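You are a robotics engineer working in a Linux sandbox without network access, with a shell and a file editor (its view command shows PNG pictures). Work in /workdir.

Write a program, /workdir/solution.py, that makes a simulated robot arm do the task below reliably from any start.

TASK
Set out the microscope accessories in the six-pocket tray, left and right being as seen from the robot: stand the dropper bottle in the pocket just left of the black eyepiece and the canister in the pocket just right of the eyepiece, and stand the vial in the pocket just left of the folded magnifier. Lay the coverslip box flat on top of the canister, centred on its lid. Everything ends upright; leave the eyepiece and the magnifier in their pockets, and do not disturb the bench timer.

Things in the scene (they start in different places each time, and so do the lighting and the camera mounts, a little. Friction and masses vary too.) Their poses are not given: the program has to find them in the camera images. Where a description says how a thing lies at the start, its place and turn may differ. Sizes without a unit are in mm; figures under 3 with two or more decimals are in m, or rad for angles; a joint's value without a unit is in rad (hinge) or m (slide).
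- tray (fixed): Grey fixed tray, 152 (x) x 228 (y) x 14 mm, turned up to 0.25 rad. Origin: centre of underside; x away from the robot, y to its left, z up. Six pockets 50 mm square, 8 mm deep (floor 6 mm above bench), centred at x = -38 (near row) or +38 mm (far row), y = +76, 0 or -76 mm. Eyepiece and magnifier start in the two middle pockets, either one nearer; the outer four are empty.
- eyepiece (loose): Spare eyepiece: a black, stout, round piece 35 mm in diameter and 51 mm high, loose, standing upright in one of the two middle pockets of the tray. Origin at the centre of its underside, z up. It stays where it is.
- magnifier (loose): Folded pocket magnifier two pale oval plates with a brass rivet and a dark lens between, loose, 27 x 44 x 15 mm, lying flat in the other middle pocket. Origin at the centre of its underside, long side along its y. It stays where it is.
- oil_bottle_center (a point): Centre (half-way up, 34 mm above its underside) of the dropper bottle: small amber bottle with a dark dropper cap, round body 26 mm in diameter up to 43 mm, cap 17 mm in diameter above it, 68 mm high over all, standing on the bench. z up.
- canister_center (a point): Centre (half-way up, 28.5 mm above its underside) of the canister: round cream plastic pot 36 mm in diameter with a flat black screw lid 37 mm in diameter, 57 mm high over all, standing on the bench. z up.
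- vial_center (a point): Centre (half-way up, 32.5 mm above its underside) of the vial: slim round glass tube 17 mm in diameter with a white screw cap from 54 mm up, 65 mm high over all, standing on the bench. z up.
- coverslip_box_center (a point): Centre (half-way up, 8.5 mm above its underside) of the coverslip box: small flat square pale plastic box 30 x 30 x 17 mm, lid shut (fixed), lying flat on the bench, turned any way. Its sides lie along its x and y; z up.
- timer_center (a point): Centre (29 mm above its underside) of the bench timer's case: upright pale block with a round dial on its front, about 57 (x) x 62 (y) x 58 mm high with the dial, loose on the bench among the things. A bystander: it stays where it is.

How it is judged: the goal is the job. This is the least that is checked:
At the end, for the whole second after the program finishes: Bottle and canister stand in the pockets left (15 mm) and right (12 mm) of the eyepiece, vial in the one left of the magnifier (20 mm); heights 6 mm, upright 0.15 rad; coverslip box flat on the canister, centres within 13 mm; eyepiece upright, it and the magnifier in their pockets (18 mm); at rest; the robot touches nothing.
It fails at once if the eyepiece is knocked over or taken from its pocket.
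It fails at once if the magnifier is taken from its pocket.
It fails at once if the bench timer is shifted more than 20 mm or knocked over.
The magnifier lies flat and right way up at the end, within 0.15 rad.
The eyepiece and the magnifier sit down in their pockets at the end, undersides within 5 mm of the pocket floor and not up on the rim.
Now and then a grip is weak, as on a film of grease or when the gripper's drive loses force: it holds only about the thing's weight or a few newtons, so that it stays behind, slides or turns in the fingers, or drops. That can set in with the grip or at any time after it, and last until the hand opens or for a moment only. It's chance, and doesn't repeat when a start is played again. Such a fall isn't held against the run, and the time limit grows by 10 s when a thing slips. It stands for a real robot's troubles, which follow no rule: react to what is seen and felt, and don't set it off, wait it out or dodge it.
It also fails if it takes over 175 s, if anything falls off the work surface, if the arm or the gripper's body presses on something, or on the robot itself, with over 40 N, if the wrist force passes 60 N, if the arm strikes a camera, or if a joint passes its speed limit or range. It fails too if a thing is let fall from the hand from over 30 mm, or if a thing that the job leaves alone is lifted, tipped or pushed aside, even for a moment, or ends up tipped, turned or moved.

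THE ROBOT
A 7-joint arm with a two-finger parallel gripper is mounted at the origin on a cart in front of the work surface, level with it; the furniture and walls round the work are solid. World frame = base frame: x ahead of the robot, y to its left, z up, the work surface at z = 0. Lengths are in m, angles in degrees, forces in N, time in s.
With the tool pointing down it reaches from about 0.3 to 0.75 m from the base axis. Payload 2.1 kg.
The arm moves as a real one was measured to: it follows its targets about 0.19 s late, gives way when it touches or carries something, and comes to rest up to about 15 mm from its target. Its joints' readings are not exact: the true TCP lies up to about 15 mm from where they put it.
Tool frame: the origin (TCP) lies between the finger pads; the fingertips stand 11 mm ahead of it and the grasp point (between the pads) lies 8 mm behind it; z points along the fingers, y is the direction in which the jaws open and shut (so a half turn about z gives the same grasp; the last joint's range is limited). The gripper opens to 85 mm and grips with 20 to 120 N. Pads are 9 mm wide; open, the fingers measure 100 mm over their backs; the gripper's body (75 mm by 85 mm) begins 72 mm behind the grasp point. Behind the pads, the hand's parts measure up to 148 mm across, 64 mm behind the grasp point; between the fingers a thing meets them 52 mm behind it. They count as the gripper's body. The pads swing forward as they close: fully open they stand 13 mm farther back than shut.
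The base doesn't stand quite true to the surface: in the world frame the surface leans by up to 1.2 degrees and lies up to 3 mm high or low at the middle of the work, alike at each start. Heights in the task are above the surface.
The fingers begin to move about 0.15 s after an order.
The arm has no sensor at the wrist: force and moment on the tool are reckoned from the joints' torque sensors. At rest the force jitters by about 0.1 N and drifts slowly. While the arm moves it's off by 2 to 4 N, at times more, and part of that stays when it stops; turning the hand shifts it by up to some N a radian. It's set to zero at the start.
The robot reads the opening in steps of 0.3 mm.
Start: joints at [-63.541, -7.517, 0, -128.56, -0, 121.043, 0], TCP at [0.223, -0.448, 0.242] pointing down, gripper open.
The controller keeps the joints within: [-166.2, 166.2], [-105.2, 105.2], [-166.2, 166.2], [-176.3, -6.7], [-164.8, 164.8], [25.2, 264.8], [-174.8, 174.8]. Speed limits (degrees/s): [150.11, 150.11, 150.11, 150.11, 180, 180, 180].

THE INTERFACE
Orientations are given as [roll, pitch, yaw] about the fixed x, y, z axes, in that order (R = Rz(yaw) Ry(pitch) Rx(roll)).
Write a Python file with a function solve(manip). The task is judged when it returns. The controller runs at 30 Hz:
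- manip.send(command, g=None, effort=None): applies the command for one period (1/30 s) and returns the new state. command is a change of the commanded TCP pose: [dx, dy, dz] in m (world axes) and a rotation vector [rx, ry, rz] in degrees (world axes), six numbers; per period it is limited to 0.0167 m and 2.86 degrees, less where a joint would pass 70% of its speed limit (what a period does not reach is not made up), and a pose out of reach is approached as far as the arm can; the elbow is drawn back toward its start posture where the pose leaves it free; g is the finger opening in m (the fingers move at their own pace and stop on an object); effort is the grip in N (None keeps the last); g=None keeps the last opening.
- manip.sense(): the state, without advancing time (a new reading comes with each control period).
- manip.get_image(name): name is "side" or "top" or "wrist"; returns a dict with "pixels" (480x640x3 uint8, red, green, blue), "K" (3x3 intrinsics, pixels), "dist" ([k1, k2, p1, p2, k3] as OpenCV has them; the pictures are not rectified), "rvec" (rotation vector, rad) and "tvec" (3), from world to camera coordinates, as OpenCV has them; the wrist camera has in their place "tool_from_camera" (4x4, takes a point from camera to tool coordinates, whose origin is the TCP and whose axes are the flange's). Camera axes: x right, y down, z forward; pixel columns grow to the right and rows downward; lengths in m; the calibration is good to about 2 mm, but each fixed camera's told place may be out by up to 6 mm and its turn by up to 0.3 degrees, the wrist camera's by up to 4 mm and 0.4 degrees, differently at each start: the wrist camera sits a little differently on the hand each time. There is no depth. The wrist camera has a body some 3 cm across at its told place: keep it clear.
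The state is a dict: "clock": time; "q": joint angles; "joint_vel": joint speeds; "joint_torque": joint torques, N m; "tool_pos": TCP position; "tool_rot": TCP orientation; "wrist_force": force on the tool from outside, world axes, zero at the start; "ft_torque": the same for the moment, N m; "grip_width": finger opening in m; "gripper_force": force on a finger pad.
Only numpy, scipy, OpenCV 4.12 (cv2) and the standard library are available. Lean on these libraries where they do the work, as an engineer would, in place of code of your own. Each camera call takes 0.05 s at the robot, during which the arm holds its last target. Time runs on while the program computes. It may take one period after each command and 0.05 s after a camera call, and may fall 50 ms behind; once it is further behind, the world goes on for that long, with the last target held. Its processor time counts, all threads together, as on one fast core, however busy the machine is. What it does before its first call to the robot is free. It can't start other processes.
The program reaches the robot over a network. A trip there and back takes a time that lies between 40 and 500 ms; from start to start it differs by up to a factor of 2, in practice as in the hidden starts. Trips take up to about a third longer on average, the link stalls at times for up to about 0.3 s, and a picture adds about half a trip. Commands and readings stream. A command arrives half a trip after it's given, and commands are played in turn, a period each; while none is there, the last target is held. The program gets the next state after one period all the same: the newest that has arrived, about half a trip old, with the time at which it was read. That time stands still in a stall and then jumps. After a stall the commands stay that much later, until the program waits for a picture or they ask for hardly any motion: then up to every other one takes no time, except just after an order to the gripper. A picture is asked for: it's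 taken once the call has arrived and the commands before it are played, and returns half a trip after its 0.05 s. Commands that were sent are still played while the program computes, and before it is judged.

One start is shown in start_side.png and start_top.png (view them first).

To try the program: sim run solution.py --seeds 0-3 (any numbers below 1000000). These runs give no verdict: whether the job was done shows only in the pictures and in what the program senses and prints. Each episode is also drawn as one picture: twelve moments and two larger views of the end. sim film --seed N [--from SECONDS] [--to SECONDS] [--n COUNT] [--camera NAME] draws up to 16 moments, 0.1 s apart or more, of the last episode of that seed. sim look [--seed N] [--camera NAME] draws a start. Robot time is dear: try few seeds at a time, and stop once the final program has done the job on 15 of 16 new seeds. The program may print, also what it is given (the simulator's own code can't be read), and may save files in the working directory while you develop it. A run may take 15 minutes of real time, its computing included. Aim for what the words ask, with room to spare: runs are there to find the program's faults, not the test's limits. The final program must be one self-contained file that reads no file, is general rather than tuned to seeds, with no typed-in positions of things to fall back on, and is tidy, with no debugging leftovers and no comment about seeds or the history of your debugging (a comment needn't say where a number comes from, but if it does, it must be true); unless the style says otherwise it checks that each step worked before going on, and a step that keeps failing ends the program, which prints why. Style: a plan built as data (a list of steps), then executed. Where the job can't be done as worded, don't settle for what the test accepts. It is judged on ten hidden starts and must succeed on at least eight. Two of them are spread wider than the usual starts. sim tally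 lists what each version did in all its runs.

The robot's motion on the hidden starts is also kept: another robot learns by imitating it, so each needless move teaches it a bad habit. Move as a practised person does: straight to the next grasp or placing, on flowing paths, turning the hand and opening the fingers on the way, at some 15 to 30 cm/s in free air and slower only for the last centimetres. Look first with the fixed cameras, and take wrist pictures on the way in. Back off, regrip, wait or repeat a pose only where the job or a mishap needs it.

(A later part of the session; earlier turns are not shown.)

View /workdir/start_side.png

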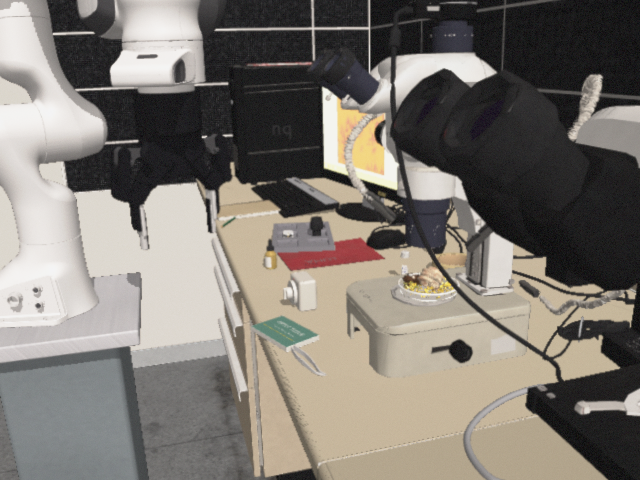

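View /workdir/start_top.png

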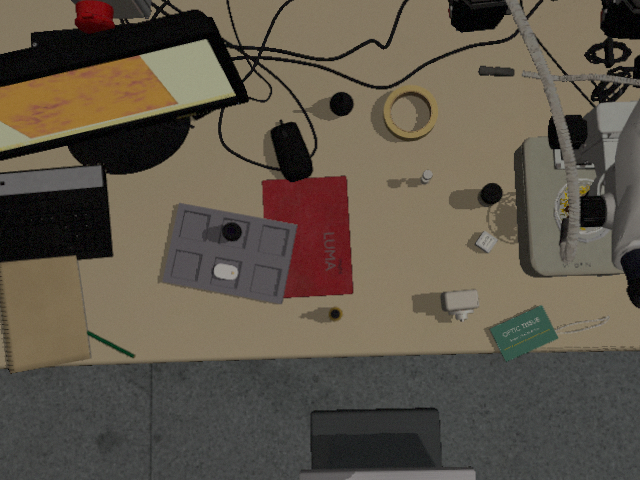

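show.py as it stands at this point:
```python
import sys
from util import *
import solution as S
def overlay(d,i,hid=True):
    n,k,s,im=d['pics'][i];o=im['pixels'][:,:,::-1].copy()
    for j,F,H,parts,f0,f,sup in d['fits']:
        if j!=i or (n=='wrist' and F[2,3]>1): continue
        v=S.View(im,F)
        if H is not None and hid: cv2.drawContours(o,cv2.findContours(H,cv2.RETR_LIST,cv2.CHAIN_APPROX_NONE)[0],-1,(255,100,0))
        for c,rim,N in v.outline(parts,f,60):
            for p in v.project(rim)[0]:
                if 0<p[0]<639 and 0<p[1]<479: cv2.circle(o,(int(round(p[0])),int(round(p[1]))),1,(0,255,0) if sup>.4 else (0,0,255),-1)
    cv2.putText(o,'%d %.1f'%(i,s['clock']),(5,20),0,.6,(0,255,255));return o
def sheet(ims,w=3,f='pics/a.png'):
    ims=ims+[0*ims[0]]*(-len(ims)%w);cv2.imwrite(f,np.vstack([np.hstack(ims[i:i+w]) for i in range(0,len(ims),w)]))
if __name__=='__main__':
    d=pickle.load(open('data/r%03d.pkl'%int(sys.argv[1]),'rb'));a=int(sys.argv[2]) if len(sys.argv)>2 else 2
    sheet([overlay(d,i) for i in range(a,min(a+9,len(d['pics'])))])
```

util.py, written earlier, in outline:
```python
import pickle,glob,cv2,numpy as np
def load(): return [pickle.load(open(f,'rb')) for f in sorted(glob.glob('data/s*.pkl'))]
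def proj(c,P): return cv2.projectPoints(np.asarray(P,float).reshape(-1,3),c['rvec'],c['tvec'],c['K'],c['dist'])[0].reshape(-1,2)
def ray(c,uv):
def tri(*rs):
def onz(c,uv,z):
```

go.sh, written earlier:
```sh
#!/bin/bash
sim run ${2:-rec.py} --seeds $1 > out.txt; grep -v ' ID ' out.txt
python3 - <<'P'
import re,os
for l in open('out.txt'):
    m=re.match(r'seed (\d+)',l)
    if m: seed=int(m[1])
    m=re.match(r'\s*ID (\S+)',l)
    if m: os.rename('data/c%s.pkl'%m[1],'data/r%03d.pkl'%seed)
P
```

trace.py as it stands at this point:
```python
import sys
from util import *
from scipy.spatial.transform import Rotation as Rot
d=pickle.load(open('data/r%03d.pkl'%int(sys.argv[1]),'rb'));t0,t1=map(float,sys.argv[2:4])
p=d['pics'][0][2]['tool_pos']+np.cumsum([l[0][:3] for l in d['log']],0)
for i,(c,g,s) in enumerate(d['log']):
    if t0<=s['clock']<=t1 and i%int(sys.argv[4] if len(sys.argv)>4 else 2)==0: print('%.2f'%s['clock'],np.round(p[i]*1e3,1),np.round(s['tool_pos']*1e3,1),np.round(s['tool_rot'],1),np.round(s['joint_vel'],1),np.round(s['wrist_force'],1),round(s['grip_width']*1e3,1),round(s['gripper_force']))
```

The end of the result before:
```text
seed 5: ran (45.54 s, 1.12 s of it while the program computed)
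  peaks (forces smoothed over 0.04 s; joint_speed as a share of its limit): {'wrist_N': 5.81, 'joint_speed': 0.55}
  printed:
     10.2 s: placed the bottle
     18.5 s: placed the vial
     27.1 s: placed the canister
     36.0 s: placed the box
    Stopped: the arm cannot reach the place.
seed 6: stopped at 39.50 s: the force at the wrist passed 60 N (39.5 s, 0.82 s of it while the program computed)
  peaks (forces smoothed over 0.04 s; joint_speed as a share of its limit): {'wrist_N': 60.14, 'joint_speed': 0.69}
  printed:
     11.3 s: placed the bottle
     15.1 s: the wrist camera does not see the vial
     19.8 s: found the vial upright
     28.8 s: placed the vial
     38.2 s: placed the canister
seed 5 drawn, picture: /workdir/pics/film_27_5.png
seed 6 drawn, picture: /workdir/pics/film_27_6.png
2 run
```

```bash
cd /workdir; ls data/r*; sim film --seed 6 --from 36.5 --to 39.5 --n 8 --camera top; python3 - <<'E'
from show import *
d=pickle.load(open('data/r005.pkl','rb'));print([(p[0],round(p[2]['clock'],1)) for p in d['pics']])
sheet([overlay(d,i) for i in range(8,len(d['pics']))],2)
for f in d['fits'][-22:]: print(f[0],round(f[-1],2),f[-2][:3,3],f[-3][:3,3])
E
```

View /workdir/pics/a.png

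View /workdir/pics/film_27_6.png

```text
data/r000.pkl
data/r001.pkl
data/r002.pkl
data/r003.pkl
data/r004.pkl
data/r005.pkl
picture: /workdir/pics/part_0_6.png
[('top', 0.2), ('wrist', 0.5), ('wrist', 4.0), ('wrist', 8.4), ('wrist', 12.9), ('wrist', 17.0), ('wrist', 21.7), ('wrist', 25.6), ('wrist', 29.9), ('wrist', 34.1), ('top', 38.3), ('wrist', 41.1), ('wrist', 43.9)]
10 1.0 [0.5223 0.1916 0.063 ] [0.516  0.1918 0.063 ]
10 1.0 [0.5223 0.1916 0.063 ] [0.516  0.1918 0.063 ]
11 0.22 [0.7678 0.1531 0.0013] [0.7686 0.1535 0.0014]
11 0.32 [0.7711 0.151  0.058 ] [0.7708 0.1518 0.0584]
11 0.16 [0.7242 0.1086 0.0198] [0.7253 0.108  0.0199]
11 0.2 [0.7332 0.1107 0.0197] [0.7328 0.1114 0.0199]
11 0.33 [0.7415 0.1741 0.0198] [0.742  0.1739 0.0199]
11 0.28 [0.7363 0.1574 0.0202] [0.737  0.1558 0.0199]
11 0.31 [0.7391 0.113  0.0197] [0.7387 0.1148 0.0199]
11 0.34 [0.7965 0.1535 0.0202] [0.7983 0.1528 0.0199]
11 0.2 [0.7463 0.1335 0.0202] [0.7469 0.1346 0.0199]
11 0.1 [0.7226 0.1082 0.0196] [0.7234 0.1085 0.0199]
12 0.17 [0.5903 0.5164 0.0029] [0.5902 0.5155 0.0028]
12 0.27 [0.6135 0.5414 0.0595] [0.6139 0.5428 0.0598]
12 0.41 [0.6252 0.522  0.0205] [0.6237 0.5202 0.0213]
12 0.42 [0.5823 0.5598 0.021 ] [0.5844 0.5598 0.0213]
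12 0.42 [0.5822 0.5598 0.021 ] [0.5769 0.5593 0.0213]
12 0.36 [0.5852 0.5033 0.0217] [0.5837 0.5036 0.0213]
12 0.38 [0.6241 0.5505 0.0218] [0.6225 0.5535 0.0213]
12 0.22 [0.6228 0.5361 0.0206] [0.6228 0.5376 0.0213]
12 0.26 [0.6364 0.5638 0.0217] [0.6366 0.5632 0.0213]
12 0.18 [0.6393 0.5641 0.0218] [0.6414 0.5634 0.0213]
```

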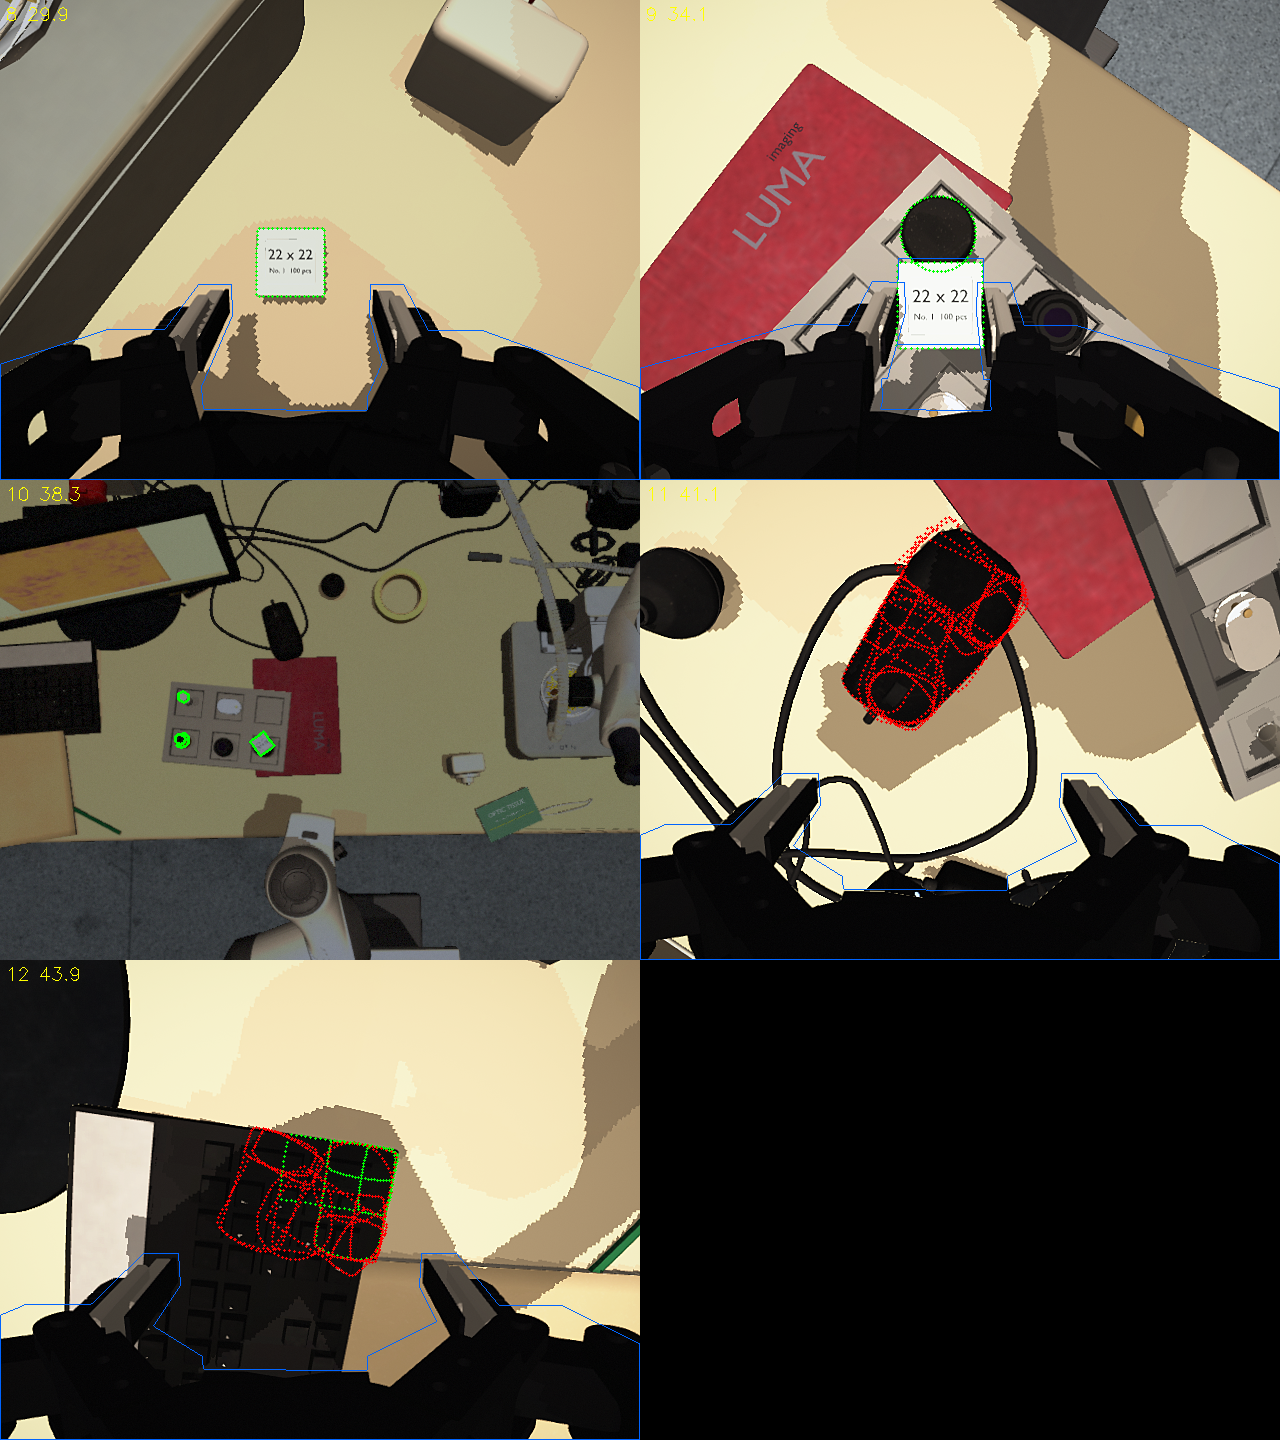

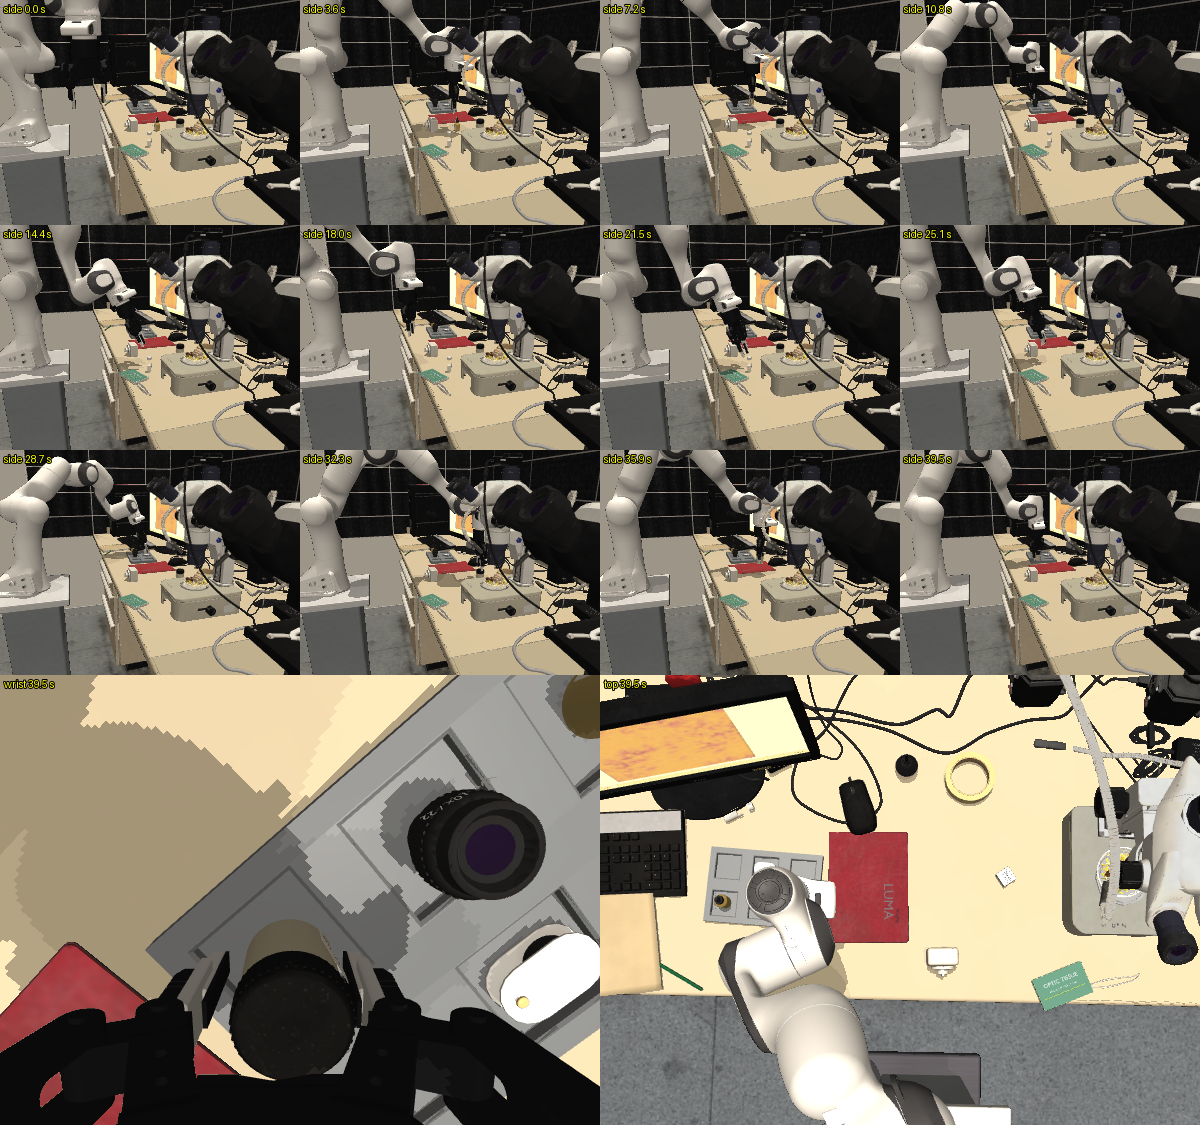

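```bash
cd /workdir; sim film --seed 6 --from 26 --to 30 --n 12 --camera wrist;  sim film --seed 6 --from 37 --to 39.5 --n 12 --camera wrist; sim film --seed 5 --from 34.5 --to 37 --n 12 --camera wrist; python3 trace.py 5 34 37
```

```text
picture: /workdir/pics/part_1_6.png
picture: /workdir/pics/part_2_6.png
picture: /workdir/pics/part_3_5.png
34.17 [555.2 212.6 134.7] [557.8 209.5 131. ] [179.9  21.2  35.4] [ 0.   0.   0.1  0.   0.2  0.  -0. ] [ 2.3 -3.8  1. ] 28.5 31
34.23 [549.4 208.4 135. ] [557.7 209.6 131. ] [179.9  21.2  35.4] [-0.  -0.  -0.  -0.   0.2 -0.  -0. ] [ 2.2 -3.8  0.9] 28.5 31
34.31 [544.2 201.8 131. ] [557.7 209.6 131. ] [179.9  21.2  35.4] [-0.   0.  -0.   0.   0.1 -0.   0. ] [ 2.2 -3.6  0.9] 28.5 31
34.38 [536.5 195.7 125.8] [557.7 209.6 131. ] [179.9  21.1  35.4] [ 0.   0.   0.1  0.   0.1 -0.  -0. ] [ 2.3 -3.7  0.9] 28.5 31
34.44 [531.2 191.7 120.1] [557.7 209.6 130.9] [179.9  21.1  35.4] [ 0.  -1.3 -0.1 -2.9  0.   3.   0. ] [ 2.4 -3.7  1.1] 28.5 31
34.51 [527.8 188.5 113.8] [557.2 209.1 130.1] [179.9  21.   35.4] [  0.1  -5.5  -1.1 -11.9   0.    8.6  -0. ] [ 2.8 -3.1  1.6] 28.5 31
34.58 [526.6 186.7 107. ] [555.1 207.  128.1] [179.8  20.9  35.4] [  0.   -9.4  -2.8 -22.    0.   13.9  -2.3] [ 3.1 -2.7  1.5] 28.5 31
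34.64 [526.1 185.6  99.1] [551.3 203.4 124.5] [179.8  20.9  35.4] [ -0.2 -11.7  -3.5 -28.9  -0.   17.7  -2.5] [ 1.9 -2.4  0.9] 28.5 31
34.70 [529.5 187.   91.7] [547.1 199.6 120.4] [179.8  20.9  35.5] [ -0.6 -11.6  -3.3 -30.8  -0.   19.3  -2.2] [ 1.  -2.5  0.7] 28.5 31
34.77 [532.4 188.7  88.3] [541.5 194.7 114.3] [179.8  20.9  35.5] [ -0.6  -8.5  -2.8 -27.5   0.   18.5  -1.5] [ 0.4 -3.3  0.7] 28.5 31
34.83 [532.5 189.4  89.1] [537.7 191.5 109.1] [179.8  20.9  35.5] [ -0.4  -5.   -2.6 -23.2   0.   17.8  -0.7] [ 1.1 -3.2  1. ] 28.5 31
34.90 [533.4 189.8  87.7] [534.3 188.6 102.6] [179.8  21.   35.4] [  0.   -0.3  -2.2 -16.5   0.   15.4  -0. ] [ 0.7 -3.4  1.3] 28.5 31
34.97 [535.3 190.4  84.8] [532.  186.8  96.4] [179.8  21.   35.4] [ 0.   2.5 -1.3 -9.4  0.  10.6  0. ] [ 0.6 -3.4  0.4] 28.5 31
35.04 [536.8 191.   82.4] [530.8 185.8  91.4] [179.8  21.1  35.4] [ 0.   3.4 -0.5 -2.4 -0.   4.8 -0.1] [ 0.5 -2.6  0.2] 28.5 31
35.11 [537.5 191.4  81.1] [530.7 185.7  89.1] [179.8  21.1  35.4] [ 0.   2.3 -0.1  0.   0.   2.4 -0. ] [ 0.8 -2.8  0.7] 28.5 31
35.17 [537.3 191.4  80. ] [530.8 185.7  87.9] [179.9  21.1  35.4] [-0.   1.2 -0.2 -0.   0.4  1.3 -0. ] [ 0.9 -3.   0.7] 28.5 31
35.24 [537.2 191.3  78.8] [530.9 185.7  87. ] [179.9  21.1  35.4] [ 0.1  1.6 -0.3  0.   0.4  2.1  0. ] [ 0.9 -3.3  0.8] 28.5 31
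35.30 [536.4 191.1  77.7] [531.1 185.7  85.9] [179.9  21.1  35.4] [ 0.   2.2 -0.4  0.2  0.3  1.8 -0. ] [ 0.7 -3.1  0.6] 28.5 31
35.38 [535.6 190.8  76.5] [531.3 185.7  84.2] [179.9  21.1  35.4] [-0.   2.6 -0.3  0.4  0.1  2.  -0. ] [ 0.6 -3.1  0.7] 28.5 31
35.44 [535.  190.6  75.4] [531.4 185.6  82.6] [179.9  21.1  35.4] [ 0.   2.3 -0.3  0.   0.2  2.1  0. ] [ 1.  -2.8  0.8] 28.5 31
35.51 [534.6 190.6  74.2] [531.5 185.5  81.1] [179.9  21.1  35.4] [-0.   2.2 -0.3 -0.   0.2  2.  -0. ] [ 0.8 -2.7  1.1] 28.5 31
35.58 [534.4 190.6  73. ] [531.6 185.5  80.4] [180.   21.1  35.3] [ 0.   0.1 -0.1  1.2  0.7  0.4 -0. ] [-0.2 -2.9  4.2] 28.5 31
35.64 [533.6 190.2  72. ] [531.7 185.7  80.5] [180.   21.1  35.3] [ 0.   0.  -0.2 -0.   0.2  0.1  0. ] [ 0.4 -3.   3.3] 28.5 31
35.71 [532.9 189.9  70.8] [531.7 185.7  80.5] [180.   21.1  35.3] [ 0.3  0.1 -0.4  0.   0.4 -0.   0. ] [ 0.2 -3.   3.6] 28.5 31
35.77 [529.3 188.5  85.8] [531.7 185.7  80.5] [180.   21.1  35.3] [ 0.5  0.  -0.6  0.1  0.4 -0.  -0. ] [ 0.2 -3.   4.2] 28.5 31
35.84 [528.2 188.4  88. ] [531.7 185.7  80.5] [180.   21.1  35.3] [ 0.6  0.  -0.7  0.   0.3  0.   0. ] [ 0.1 -3.   4.8] 28.5 31
35.91 [529.  188.6  91.7] [531.7 185.7  80.4] [180.   21.1  35.3] [ 0.6  0.  -0.7 -0.   0.2 -0.   0. ] [-0.  -3.   5.2] 28.5 31
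35.97 [530.9 189.1  77.8] [531.7 185.7  80.4] [180.   21.1  35.3] [ 0.6  0.  -0.6  0.   0.2  0.  -0. ] [-0.  -3.   5.8] 28.5 31
36.03 [531.9 189.4  82.7] [531.8 185.8  81. ] [179.9  21.1  35.2] [ 0.4 -2.  -0.3  0.1  0.4 -2.9 -0. ] [ 1.4 -2.5  0. ] 28.5 30
36.10 [534.4 190.6  82.2] [531.7 185.9  82.1] [180.   21.1  35.2] [ 0.2 -1.  -0.   0.3  0.6 -1.1 -0.5] [ 1.4 -2.5  1.4] 31.2 0
36.17 [535.5 191.2  87.9] [531.6 186.1  83. ] [-180.    21.1   35.3] [ 0.3 -0.4 -0.3  0.9  0.4 -1.  -0.8] [ 1.1 -2.4  1.4] 42.0 0
36.24 [536.7 192.9  97.8] [531.5 186.   82.7] [-180.    21.1   35.3] [ 0.6  1.3 -0.7 -0.2  0.  -1.  -0. ] [ 2.  -1.9  1.4] 51.2 0
36.31 [536.5 194.  112.8] [531.3 185.8  82. ] [-180.    21.2   35.3] [ 0.6  0.6 -0.7  0.1  0.   0.6 -0.2] [ 1.5 -1.8  1. ] 52.0 0
36.38 [539.2 196.  125.2] [531.5 185.8  81.9] [-180.    21.2   35.3] [ 0.8  1.  -0.7  2.2 -0.  -0.1 -1. ] [ 1.2 -2.1  1. ] 52.0 0
36.43 [541.1 197.7 141.9] [532.2 186.2  82.7] [-180.    21.2   35.4] [ 1.1  0.7 -0.6  5.2 -0.  -4.9 -0.7] [ 1.4 -2.3  0.4] 52.0 0
36.50 [538.6 197.1 153.2] [533.4 187.   85.7] [180.   21.2  35.4] [  1.   -0.1  -0.1  10.1   0.5 -10.4  -0.7] [ 1.6 -2.8 -0.2] 52.0 0
36.58 [530.1 193.4 160.4] [535.6 188.7  92.3] [-180.    21.3   35.5] [  1.2  -2.3  -0.   14.5   1.1 -16.9  -1.2] [ 1.2 -3.8 -1.4] 52.0 0
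36.63 [514.5 186.5 160.1] [537.7 190.2 100.2] [-180.    21.3   35.5] [  1.3  -4.6   0.   17.9   1.3 -22.7  -1.2] [ 1.2 -3.  -1.6] 52.0 0
36.71 [499.4 179.9 162.8] [540.6 192.4 114.1] [-180.    21.2   35.5] [  1.2  -8.6   0.   18.7   1.8 -25.3  -1.3] [ 1.6 -3.2  0.1] 52.0 0
36.77 [482.9 173.5 163.9] [542.6 194.1 128. ] [-180.    21.    35.4] [  0.9 -14.6  -0.2   8.7   2.2 -18.1  -1.2] [ 1.4 -2.8  0.6] 52.0 0
36.83 [464.2 166.2 165.5] [542.7 194.7 139.1] [-180.    20.6   35.4] [  0.3 -21.   -0.3  -6.2   2.2  -6.7  -0.9] [ 1.2 -3.2  0.7] 52.0 0
36.91 [445.9 159.  165.4] [538.8 193.4 149.9] [180.   20.   35.3] [ -0.  -31.3  -1.2 -31.2   2.2   6.1  -0.7] [ 1.7 -3.2  1.1] 52.0 0
36.97 [430.  153.6 165.7] [532.5 190.7 155.4] [180.   19.5  35.3] [ -0.  -39.9  -2.  -50.6   1.9  23.8  -1.2] [ 1.9 -3.3  0.5] 52.0 0
```

View /workdir/pics/part_1_6.png

View /workdir/pics/part_2_6.png

View /workdir/pics/part_3_5.png

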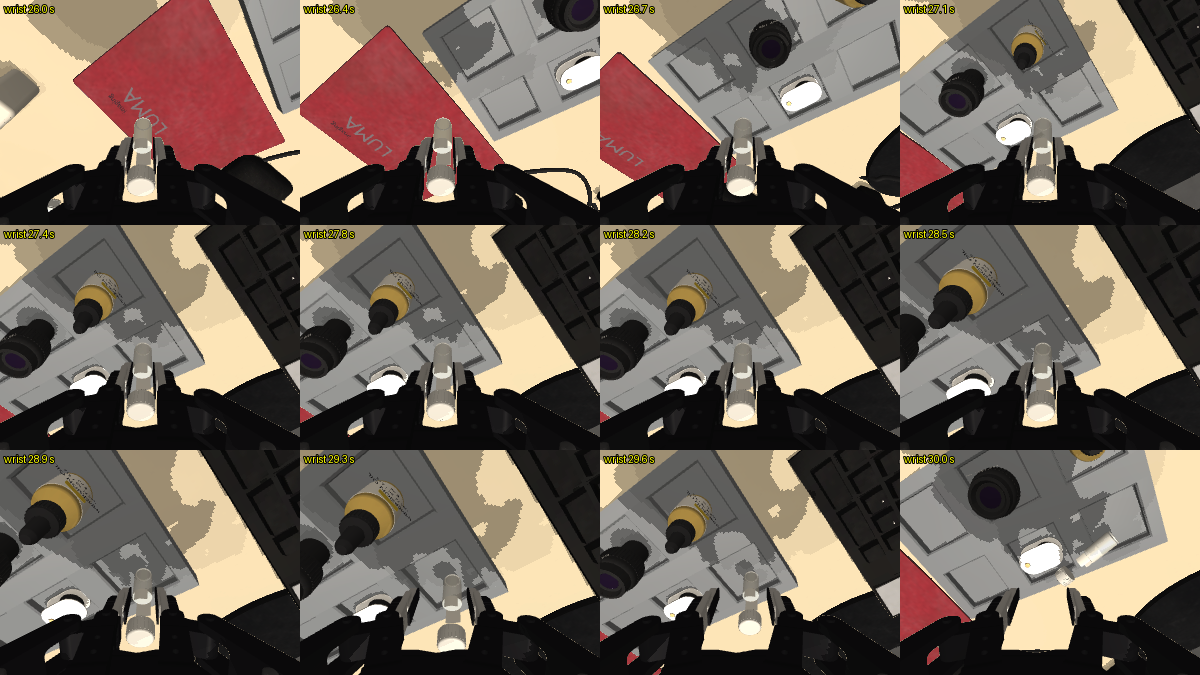

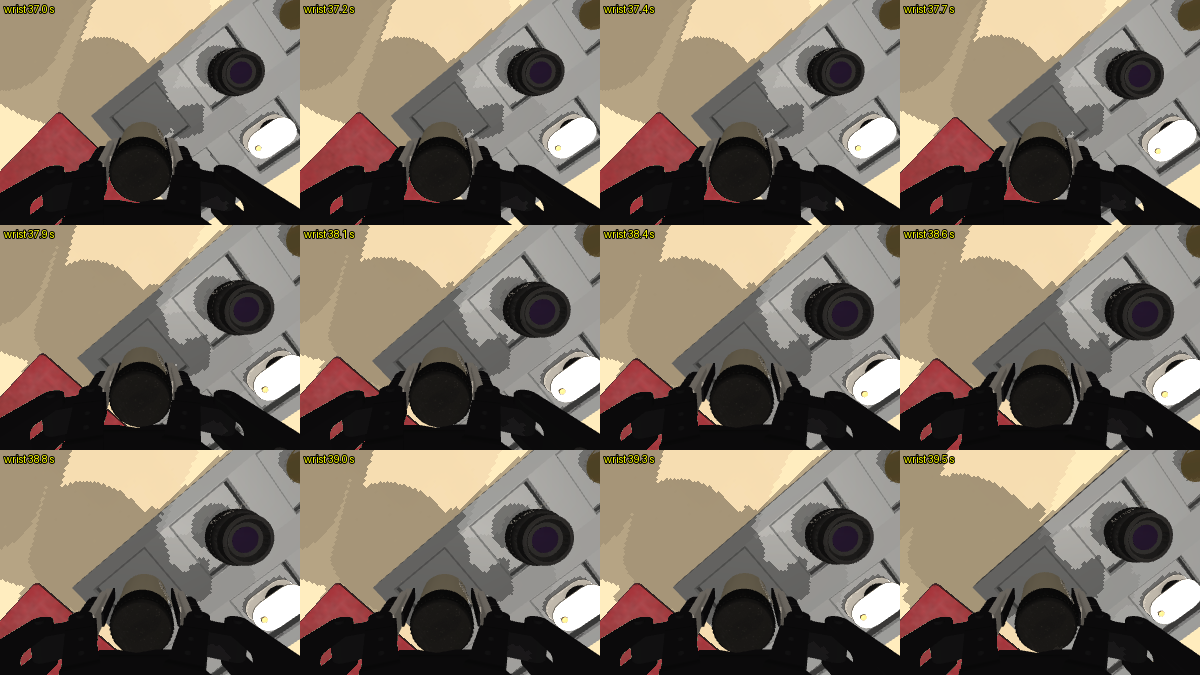

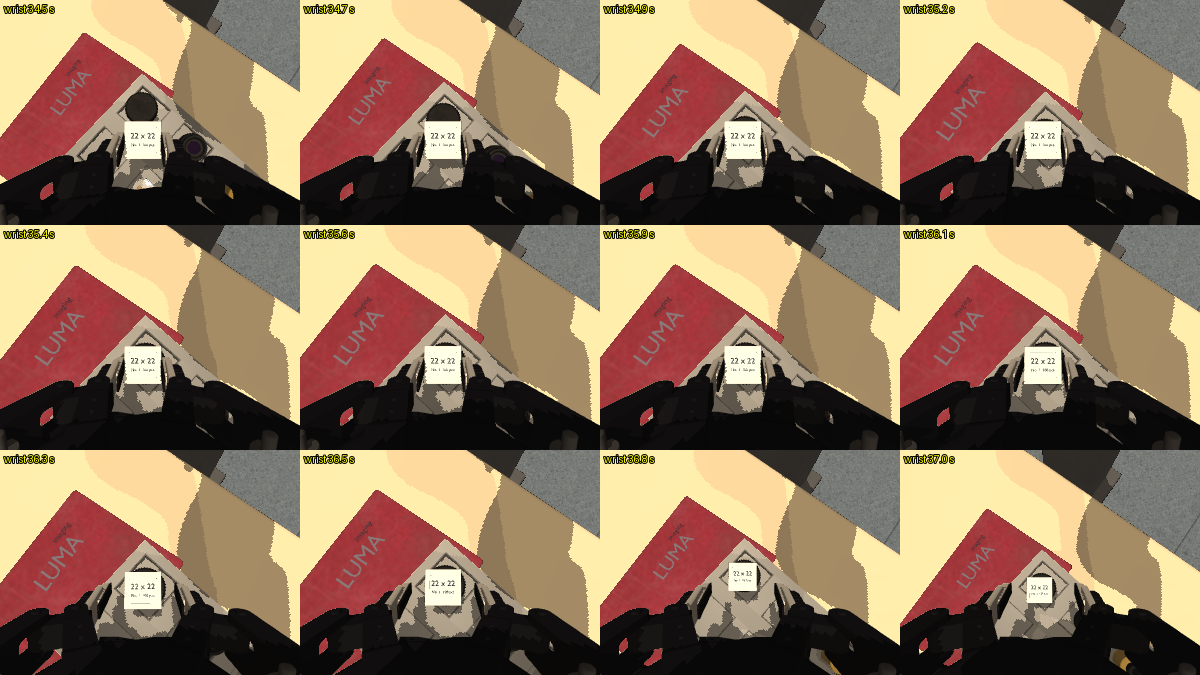

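```bash
cd /workdir; python3 - <<'E'
s=open('rec.py').read()
s=s.replace("    h='%.5f'","    finally: save(r)\ndef save(r):\n    h='%.5f'")
s=s.replace("    if hook:","""    W=mod.Worker;s0=W.sight
    def sight(self,view,name,parts,frame,pivot=(0,0,0),**k):
        pl=mod.apply(frame,pivot);pr=self.misalignment.at(pl)[0];o=s0(self,view,name,parts,frame,pivot,**k)
        print('     sight',name,np.round(pr*1e3,1),np.round((mod.apply(o.frame,pivot)-pl)*1e3,1),np.round(o.spread*1e3,1),round(o.support,2),np.round(np.degrees(self.arm.hand[3:])),'dep',np.round(self.arm.departure[:3]*1e3,1));return o
    W.sight=sight
    if hook:""")
open('rec.py','w').write(s)
E
./go.sh 6; python3 - <<'E'
from show import *
d=pickle.load(open('data/r005.pkl','rb'))
for f in d['fits']:
    if f[0]==10: print(round(f[-1],2),(f[-2]-f[-3])[:3,3]*1e3)
for i in (1,2,3,4):
    d=pickle.load(open('data/r%03d.pkl'%i,'rb'));sc=S.Scene(S.View(d['pics'][0][3]))
    f=d['fits'][0];told=d['pics'][1][3]['tool_from_camera'];mount=np.linalg.inv(f[-2])@told
    n,k,s,im=d['pics'][-1];v=S.View(im,S.pose(s['tool_pos'],S.Rotation.from_euler('xyz',s['tool_rot'],degrees=True).as_rotvec())@mount)
    can=d['fits'][-1][-2];off=can[:3,3]-sc.pocket('eyepiece',-1)[:3,3]
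    t=v.fit(S.TRAY_PARTS,S.pose(off)@sc.tray,[.01]*3+[.02]*3,radius=20,count=200);print(i,'tray',t.support,np.degrees(S.twist(sc.tray,t.frame)[3:]),s['tool_rot'])
    T=t.frame;sc.tray=T
    for name,g in (('bottle',sc.pocket('eyepiece',1)),('box',S.pose(sc.pocket('eyepiece',-1)[:3,3]+.057*T[:3,2],[0,0,np.radians(s['tool_rot'][2])])),('canister',sc.pocket('eyepiece',-1))):
        o=v.fit(S.SHAPES[name].parts_anywhere,g,[.005,.005,.0005,.001,.001,.05],radius=12);print('  ',name,round(o.support,2),(o.frame-g)[:3,3]*1e3)
E
```

```text
seed 6: ran (67.57 s, 0.89 s of it while the program computed)
  peaks (forces smoothed over 0.04 s; joint_speed as a share of its limit): {'wrist_N': 7.53, 'joint_speed': 0.63}
  printed:
         sight bottle [0. 0. 0.] [ 3.6 -5.8 -2.5] [0.4 0.3 1.2] 0.96 [-6.  0.] dep [ 0.9 -2.4  1.6]
         sight tray [ 2.8 -4.5 -1.9] [11.  -2.4 -1.1] [0.9 0.3 7.2] 1.0 [-27.   0.] dep [ 1.1 -2.1  1. ]
     11.0 s: placed the bottle
         sight vial [ 1.5 -6.6 -2.7] [-10.2 -13.2  -2.1] [1.3 1.  1.4] 0.78 [-26. -28.] dep [ 1.8 -5.   3.4]
     17.3 s: the fingers closed to 0 mm on the vial
     22.4 s: found the vial fallen over
         sight vial [ -5.7 -11.   -2.3] [ -6.3 -10.6  -3.5] [0.2 0.6 0.8] 0.92 [-69. -28.] dep [ 4.3  3.6 -0.7]
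         sight vial [-1.6 -8.8 -2.2] [-1.2 -8.6 -0.2] [0.2 0.3 0.8] 0.86 [-104.    0.] dep [2.9 2.2 3.4]
         sight vial [-1.6 -8.8 -2.2] [-1.5 -9.2 -0.3] [0.2 0.3 0.8] 0.85 [-104.    0.] dep [1.7 2.3 5.1]
         sight vial [-1.6 -8.8 -2.2] [-1.3 -9.3  0.1] [0.2 0.3 0.8] 0.79 [-104.    0.] dep [1.9 2.3 2.6]
         sight vial [-1.6 -8.8 -2.2] [-1.5 -9.5 -0.4] [0.2 0.3 0.9] 0.82 [-104.    0.] dep [1.7 2.4 3.1]
         sight vial [-1.6 -8.8 -2.2] [-1.6 -9.2 -0.4] [0.2 0.3 0.9] 0.84 [-104.    0.] dep [1.9 2.2 2.3]
         sight vial [-1.6 -8.8 -2.2] [-1.6 -9.3 -0.5] [0.2 0.3 0.9] 0.84 [-104.    0.] dep [1.9 2.2 2.3]
    Stopped: the vial is still not in place after 8 tries.
seed 6 drawn, picture: /workdir/pics/film_28_6.png
1 run
0.94 [ 2.7846 -0.0916  0.0001]
0.66 [3.0499 0.1098 0.0005]
1.0 [ 6.353  -0.2122  0.0007]
1.0 [ 6.353  -0.2122  0.0007]
1 tray 0.9854014598540146 [-0.0975 -1.3423 -0.2818] [-179.8441   -0.146   -35.065 ]
   bottle 0.92 [ 2.6938 -0.2299 -0.016 ]
   box 0.83 [ 3.2729 -0.1928 -0.0032]
   canister 0.55 [2.8599 0.5758 0.0807]
2 tray 0.9738562091503268 [ 0.0208 -0.8367 -0.3409] [-179.8133   -0.2107  -40.9814]
   bottle 0.76 [ 2.1908 -0.114   0.1012]
   box 0.92 [ 3.7936 -1.4439  0.1111]
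   canister 0.5 [ 2.9727 -0.7171  0.0475]
3 tray 0.8010204081632653 [-0.278  -1.0901 -0.4775] [179.8943  -0.1525  29.3478]
   bottle 0.8 [ 1.1894 -0.7956  0.0545]
   box 0.97 [ 5.4447 -2.1403  0.15  ]
   canister 0.45 [ 3.652  -0.7432  0.0213]
4 tray 0.755 [-0.1486 -0.7327 -0.1003] [179.8234  -0.2576  27.7813]
   bottle 0.13 [ 0.5225 -6.3995 -0.0419]
   box 0.97 [ 5.1248 -0.9157  0.0515]
   canister 0.48 [ 3.1359 -0.1287  0.0335]
```

```bash
cd /workdir; python3 - <<'E'
from show import *
d=pickle.load(open('data/r006.pkl','rb'))
def z(i,x=320,y=290,h=120,ov=True):
    im=overlay(d,i,False) if ov else d['pics'][i][3]['pixels'][:,:,::-1]
    return cv2.resize(im[y-h:y+h,x-h:x+h],(600,600),interpolation=cv2.INTER_CUBIC)
v=S.View(d['pics'][4][3],np.eye(4));b=np.dstack([np.clip(v.blue*400+190,0,255).astype('u1')]*3)
sheet([z(4),cv2.resize(b[170:410,200:440],(600,600)),z(6,y=250,ov=False),z(7,y=260),z(8,y=260),z(8,y=260,ov=False)])
E
```

View /workdir/pics/a.png

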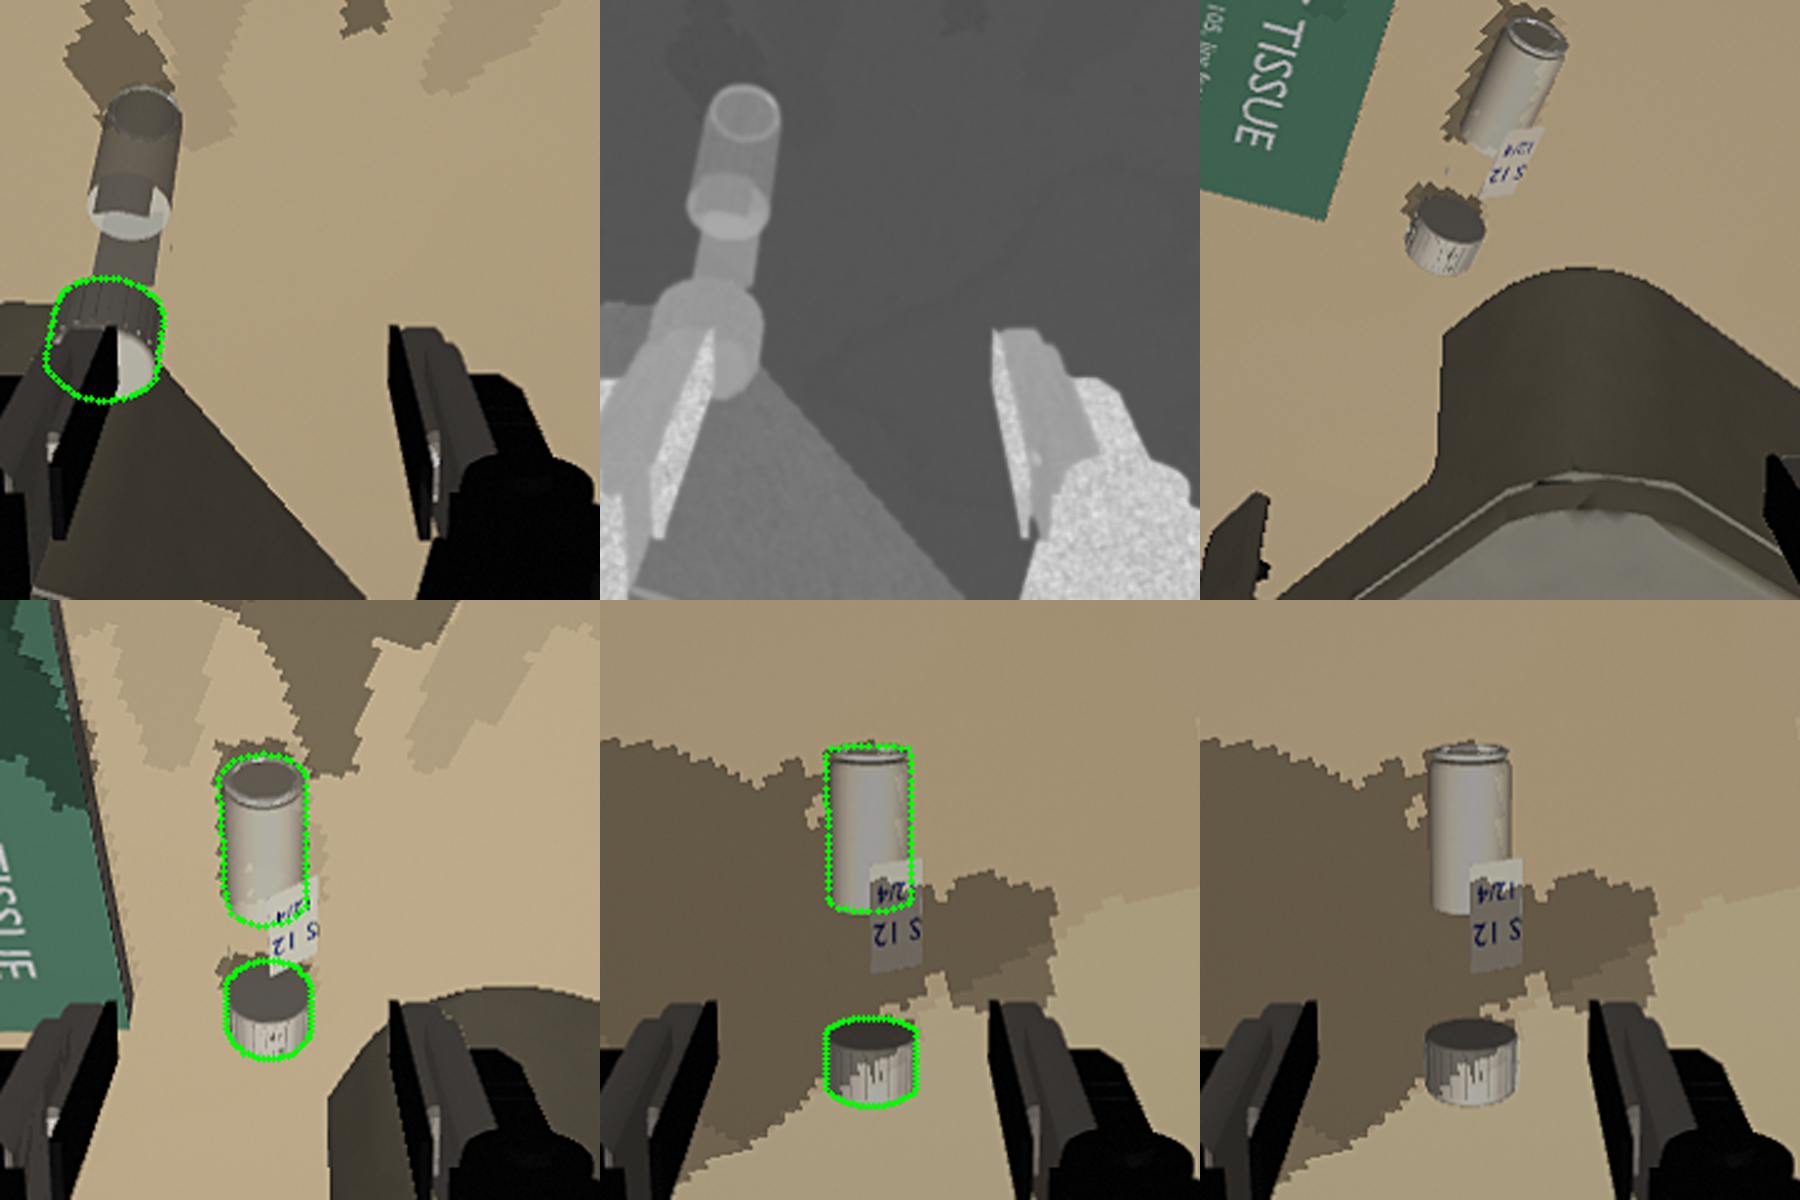

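```bash
cd /workdir; python3 trace.py 6 13.2 17.3 3; python3 - <<'E'
from util import *
d=pickle.load(open('data/r006.pkl','rb'))
for p in d['pics'][:9]: print(p[0],p[2]['clock'],p[2]['q'])
E
sim film --seed 6 --from 15 --to 17.2 --n 12 --camera wrist
```

```text
13.28 [469.4 -31.  115.1] [494.2  67.6 108.5] [179.8 -17.9 -26.7] [-26.6 -16.6 -11.1 -25.  -35.2  21.3  -2.3] [-2.4 -1.1 -0.6] 39.1 0
13.38 [465.7 -58.  114.7] [489.2  40.3 108.8] [179.9 -19.  -26.7] [-29.9 -14.1 -10.5 -21.8 -36.6  21.7  -3.2] [-2.6 -0.1 -1.1] 39.1 0
13.47 [462.2 -85.2 113.9] [484.7  15.3 109.1] [179.9 -20.  -26.6] [-32.7 -11.4 -10.1 -18.7 -37.6  22.4  -4.1] [-2.9  0.  -1.3] 39.1 0
13.57 [ 463.9 -113.2  102.7] [479.8 -11.8 109.3] [179.9 -21.  -26.6] [-35.4  -8.2  -9.6 -15.1 -38.4  23.4  -4.9] [-3.  -1.7 -0.3] 39.1 0
13.68 [ 460.3 -141.   103.8] [474.6 -41.1 109.4] [179.9 -22.2 -26.5] [-37.8  -4.1  -9.2 -10.9 -39.   24.6  -5.4] [-2.5 -0.6 -0.6] 39.1 0
13.78 [ 460.2 -170.9  102.1] [470.3 -65.8 109.5] [179.9 -23.2 -26.4] [-39.4  -0.3  -8.8  -6.9 -39.4  25.8  -5.4] [-3.1  0.2 -0.3] 39.1 0
13.88 [ 457.4 -195.1   94.4] [466.  -92.6 109.6] [179.9 -24.3 -26.3] [-40.6   5.8  -8.1  -0.7 -43.3  27.7  -1.8] [-2.2 -1.  -0.3] 39.1 0
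13.98 [ 459.  -204.8   84.6] [ 460.9 -121.   108.2] [179.9 -25.3 -26.2] [-38.6  10.6  -9.9   2.1 -38.8  29.1  -4.2] [-2.8  0.5 -1.3] 39.1 0
14.07 [ 461.8 -208.1   78.3] [ 456.9 -145.3  106.6] [179.9 -26.  -26.2] [-35.3  15.  -11.5   7.9 -31.5  28.8  -9. ] [-2.5  0.7 -1.1] 39.1 0
14.18 [ 476.2 -200.9   69.3] [ 452.9 -173.8  104.3] [179.9 -26.9 -26. ] [-26.7  21.8 -17.4  14.8 -43.8  30.5   0. ] [-2.2  0.1 -0.8] 39.1 0
14.28 [ 478.3 -194.4   71.9] [ 449.6 -193.6  100. ] [180.  -27.4 -25.8] [  4.4  27.4 -39.8  23.2 -78.   29.5  55.4] [-2.6 -1.2 -1. ] 39.1 0
14.38 [ 453.2 -214.7   87.2] [ 446.6 -206.4   92.3] [-179.3  -27.5  -26.6] [ 57.8  28.7 -74.   20.2 -45.8  25.8  48.3] [-2.4 -0.4 -0.6] 39.1 0
14.48 [ 435.3 -224.2   80.2] [ 449.  -210.1   84.3] [-178.7  -27.   -27.7] [ 75.9  29.4 -62.6  10.4  28.2  11.    4.3] [-4.7 -2.3  0.1] 39.1 0
14.93 [ 443.6 -217.2   97.3] [ 448.  -216.    77.1] [179.3 -26.9 -25.7] [ -0.1   0.   -5.8  -4.5   0.8   4.7 -10.7] [-2.7 -0.4  0.1] 39.1 0
15.03 [ 440.  -231.9   68.2] [ 446.  -215.5   76.1] [179.3 -26.8 -25.4] [ 0.2  0.   0.3 -1.7  0.5  1.4 -3.2] [-2.1  0.1 -0.2] 39.1 0
15.12 [ 442.2 -239.8   49.5] [ 445.7 -214.7   75.9] [179.3 -26.8 -25.2] [ 0.  -0.1  0.  -0.2  0.   0.6 -1. ] [-1.9  0.1 -0.2] 39.1 0
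15.22 [ 454.  -248.4   44. ] [ 446.7 -217.2   79.4] [179.3 -27.2 -25.4] [ 22.5  -5.5 -26.8  -4.8  17.8   4.4 -18.8] [-1.4 -0.2  0.4] 39.1 0
15.33 [ 459.1 -246.6   34.4] [ 446.7 -220.9   81.2] [179.7 -27.7 -25.7] [ -7.7  13.5   1.3  -4.6  32.1  19.4 -32.1] [-1.6  0.6  0.8] 39.1 0
15.43 [ 462.3 -247.5   33.1] [ 445.5 -227.6   74.4] [180.  -27.9 -25.9] [-26.7  33.2  21.9   0.2  43.   31.  -34.3] [-1.1  0.6  0.8] 39.1 0
15.53 [ 462.4 -246.    38.8] [ 444.9 -233.4   63. ] [-180.   -27.8  -26.2] [-30.7  34.2  32.7   4.7  42.6  24.2 -28.9] [-3.1 -0.6  0. ] 39.1 0
15.63 [ 453.5 -241.2   47. ] [ 448.6 -237.6   49. ] [179.9 -27.6 -26.3] [-27.2  28.4  36.1   9.3  36.2  14.5 -21. ] [-2.6 -0.2 -0.4] 39.1 0
15.72 [ 452.2 -242.    46.5] [ 453.5 -239.    38.8] [179.8 -27.6 -26.2] [-20.3  19.2  29.6   7.4  31.3   7.6 -19.5] [-1.8  1.2 -1. ] 39.1 0
15.83 [ 451.7 -243.8   46.8] [ 457.8 -239.3   31.7] [179.7 -27.5 -26.2] [-14.3   2.5  20.6   0.5  22.9   0.4 -19.5] [-0.8  0.4 -2.5] 39.1 0
15.93 [ 450.3 -244.1   48.2] [ 460.1 -239.4   31.4] [179.8 -27.7 -26.2] [-10.   -7.   12.5  -2.5  15.3  -6.1 -16.5] [-1.2  0.3 -2.3] 39.1 0
16.03 [ 450.3 -245.1   45.7] [ 460.5 -239.5   34.2] [179.9 -27.9 -26.2] [-15.8 -12.2  16.   -5.1  12.6  -6.1 -18.5] [-1.3  0.3 -1.8] 39.1 0
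16.12 [ 450.6 -246.1   43.3] [ 460.1 -240.2   36.8] [-179.9  -28.   -26.3] [-19.  -10.6  17.2  -5.   12.8  -4.5 -19.7] [-1.8  0.3 -1.4] 39.1 0
16.23 [ 451.1 -246.3   41.7] [ 458.6 -242.1   39.2] [-179.7  -28.2  -26.5] [-17.8  -9.1  16.3  -5.3  13.8  -4.2 -20. ] [-1.9 -0.1 -0.9] 39.1 0
16.32 [ 452.  -246.3   39.7] [ 457.3 -243.2   40.2] [-179.7  -28.2  -26.5] [-16.4  -5.3  16.6  -4.1  15.3  -2.1 -19.2] [-2.  -0.2 -0.8] 39.1 0
16.43 [ 452.3 -246.7   38.7] [ 456.5 -243.9   39.5] [-179.6  -28.2  -26.5] [-13.3  -0.9  15.9  -2.3  17.3  -1.  -17.8] [-1.8 -0.2 -0.8] 39.1 0
16.53 [ 452.  -246.2   39.9] [ 456.5 -244.    37.8] [-179.7  -28.1  -26.4] [-10.9   0.1  15.2  -1.5  17.7  -1.5 -16.4] [-1.8 -0.4 -0.6] 39.1 0
16.63 [ 451.7 -246.2   39.7] [ 457.2 -243.5   36.2] [-179.8  -28.1  -26.4] [ -9.7  -0.   14.6  -1.   17.2  -1.6 -15.3] [-1.4 -0.4 -1. ] 39.1 0
16.73 [ 451.8 -246.1   39.4] [ 458.  -243.1   34.9] [-179.8  -28.   -26.3] [ -9.    0.   13.3  -0.8  16.   -1.6 -14.3] [-1.4 -0.8 -0.9] 39.1 0
16.83 [ 451.8 -246.1   39.2] [ 458.6 -243.    33.9] [-179.9  -28.   -26.3] [ -8.9  -0.2  12.3  -0.8  14.3  -1.3 -13.3] [-1.7 -1.  -0.9] 39.1 0
16.93 [ 451.9 -246.1   39.1] [ 458.8 -243.    33.1] [-180.   -28.   -26.2] [ -9.3  -0.7  12.   -1.1  13.2  -1.1 -12.8] [-1.7 -1.1 -0.9] 29.4 0
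17.03 [ 451.9 -246.1   39. ] [ 458.8 -243.1   32.5] [-180.   -27.9  -26.2] [ -9.2  -1.1  11.6  -1.4  12.6  -1.1 -12.4] [-1.6 -1.1 -1.1] 13.2 0
17.05 [ 451.9 -246.2   38.9] [ 458.8 -243.2   32.4] [-180.   -27.9  -26.2] [ -9.2  -1.2  11.5  -1.3  12.4  -1.1 -12.4] [-1.6 -1.  -1. ] 10.6 0
17.23 [ 451.9 -246.2   38.9] [ 458.9 -243.4   32. ] [180.  -27.9 -26.2] [ -8.4  -1.5  10.7  -1.3  11.5  -1.  -11.4] [-1.7 -0.8 -0.9] 0.0 0
top 0.25 [ -63.541    -7.3731    0.0004 -128.5467   -0.      121.037    -0.0002]
wrist 0.5917 [ -63.5412   -7.3734    0.0002 -128.5466   -0.      121.037     0.    ]
wrist 3.9833 [ -22.2634   14.0712   15.9579 -125.4644   -5.9181  138.7218    4.0444]
wrist 9.0417 [ 29.6512  35.3094   9.1331 -94.5036  -6.8061 129.0209  68.6947]
wrist 14.8667 [  17.2907   11.0808  -55.4081 -150.156   -73.5865  193.2618   67.0375]
top 20.0667 [ -10.7587  -35.7006   -3.2218 -165.7175   -3.3913  129.7206   15.2208]
wrist 22.3667 [ -56.0419   -6.8739   22.8466 -155.9421  -54.1611  174.7147   68.8371]
wrist 24.6 [ -44.3119    7.4566   18.8103 -145.4838  -74.4289  158.0532  112.3143]
wrist 31.35 [ -19.7516   10.031     4.7653 -136.5474   -1.4997  146.3971   90.0612]
picture: /workdir/pics/part_4_6.png
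```

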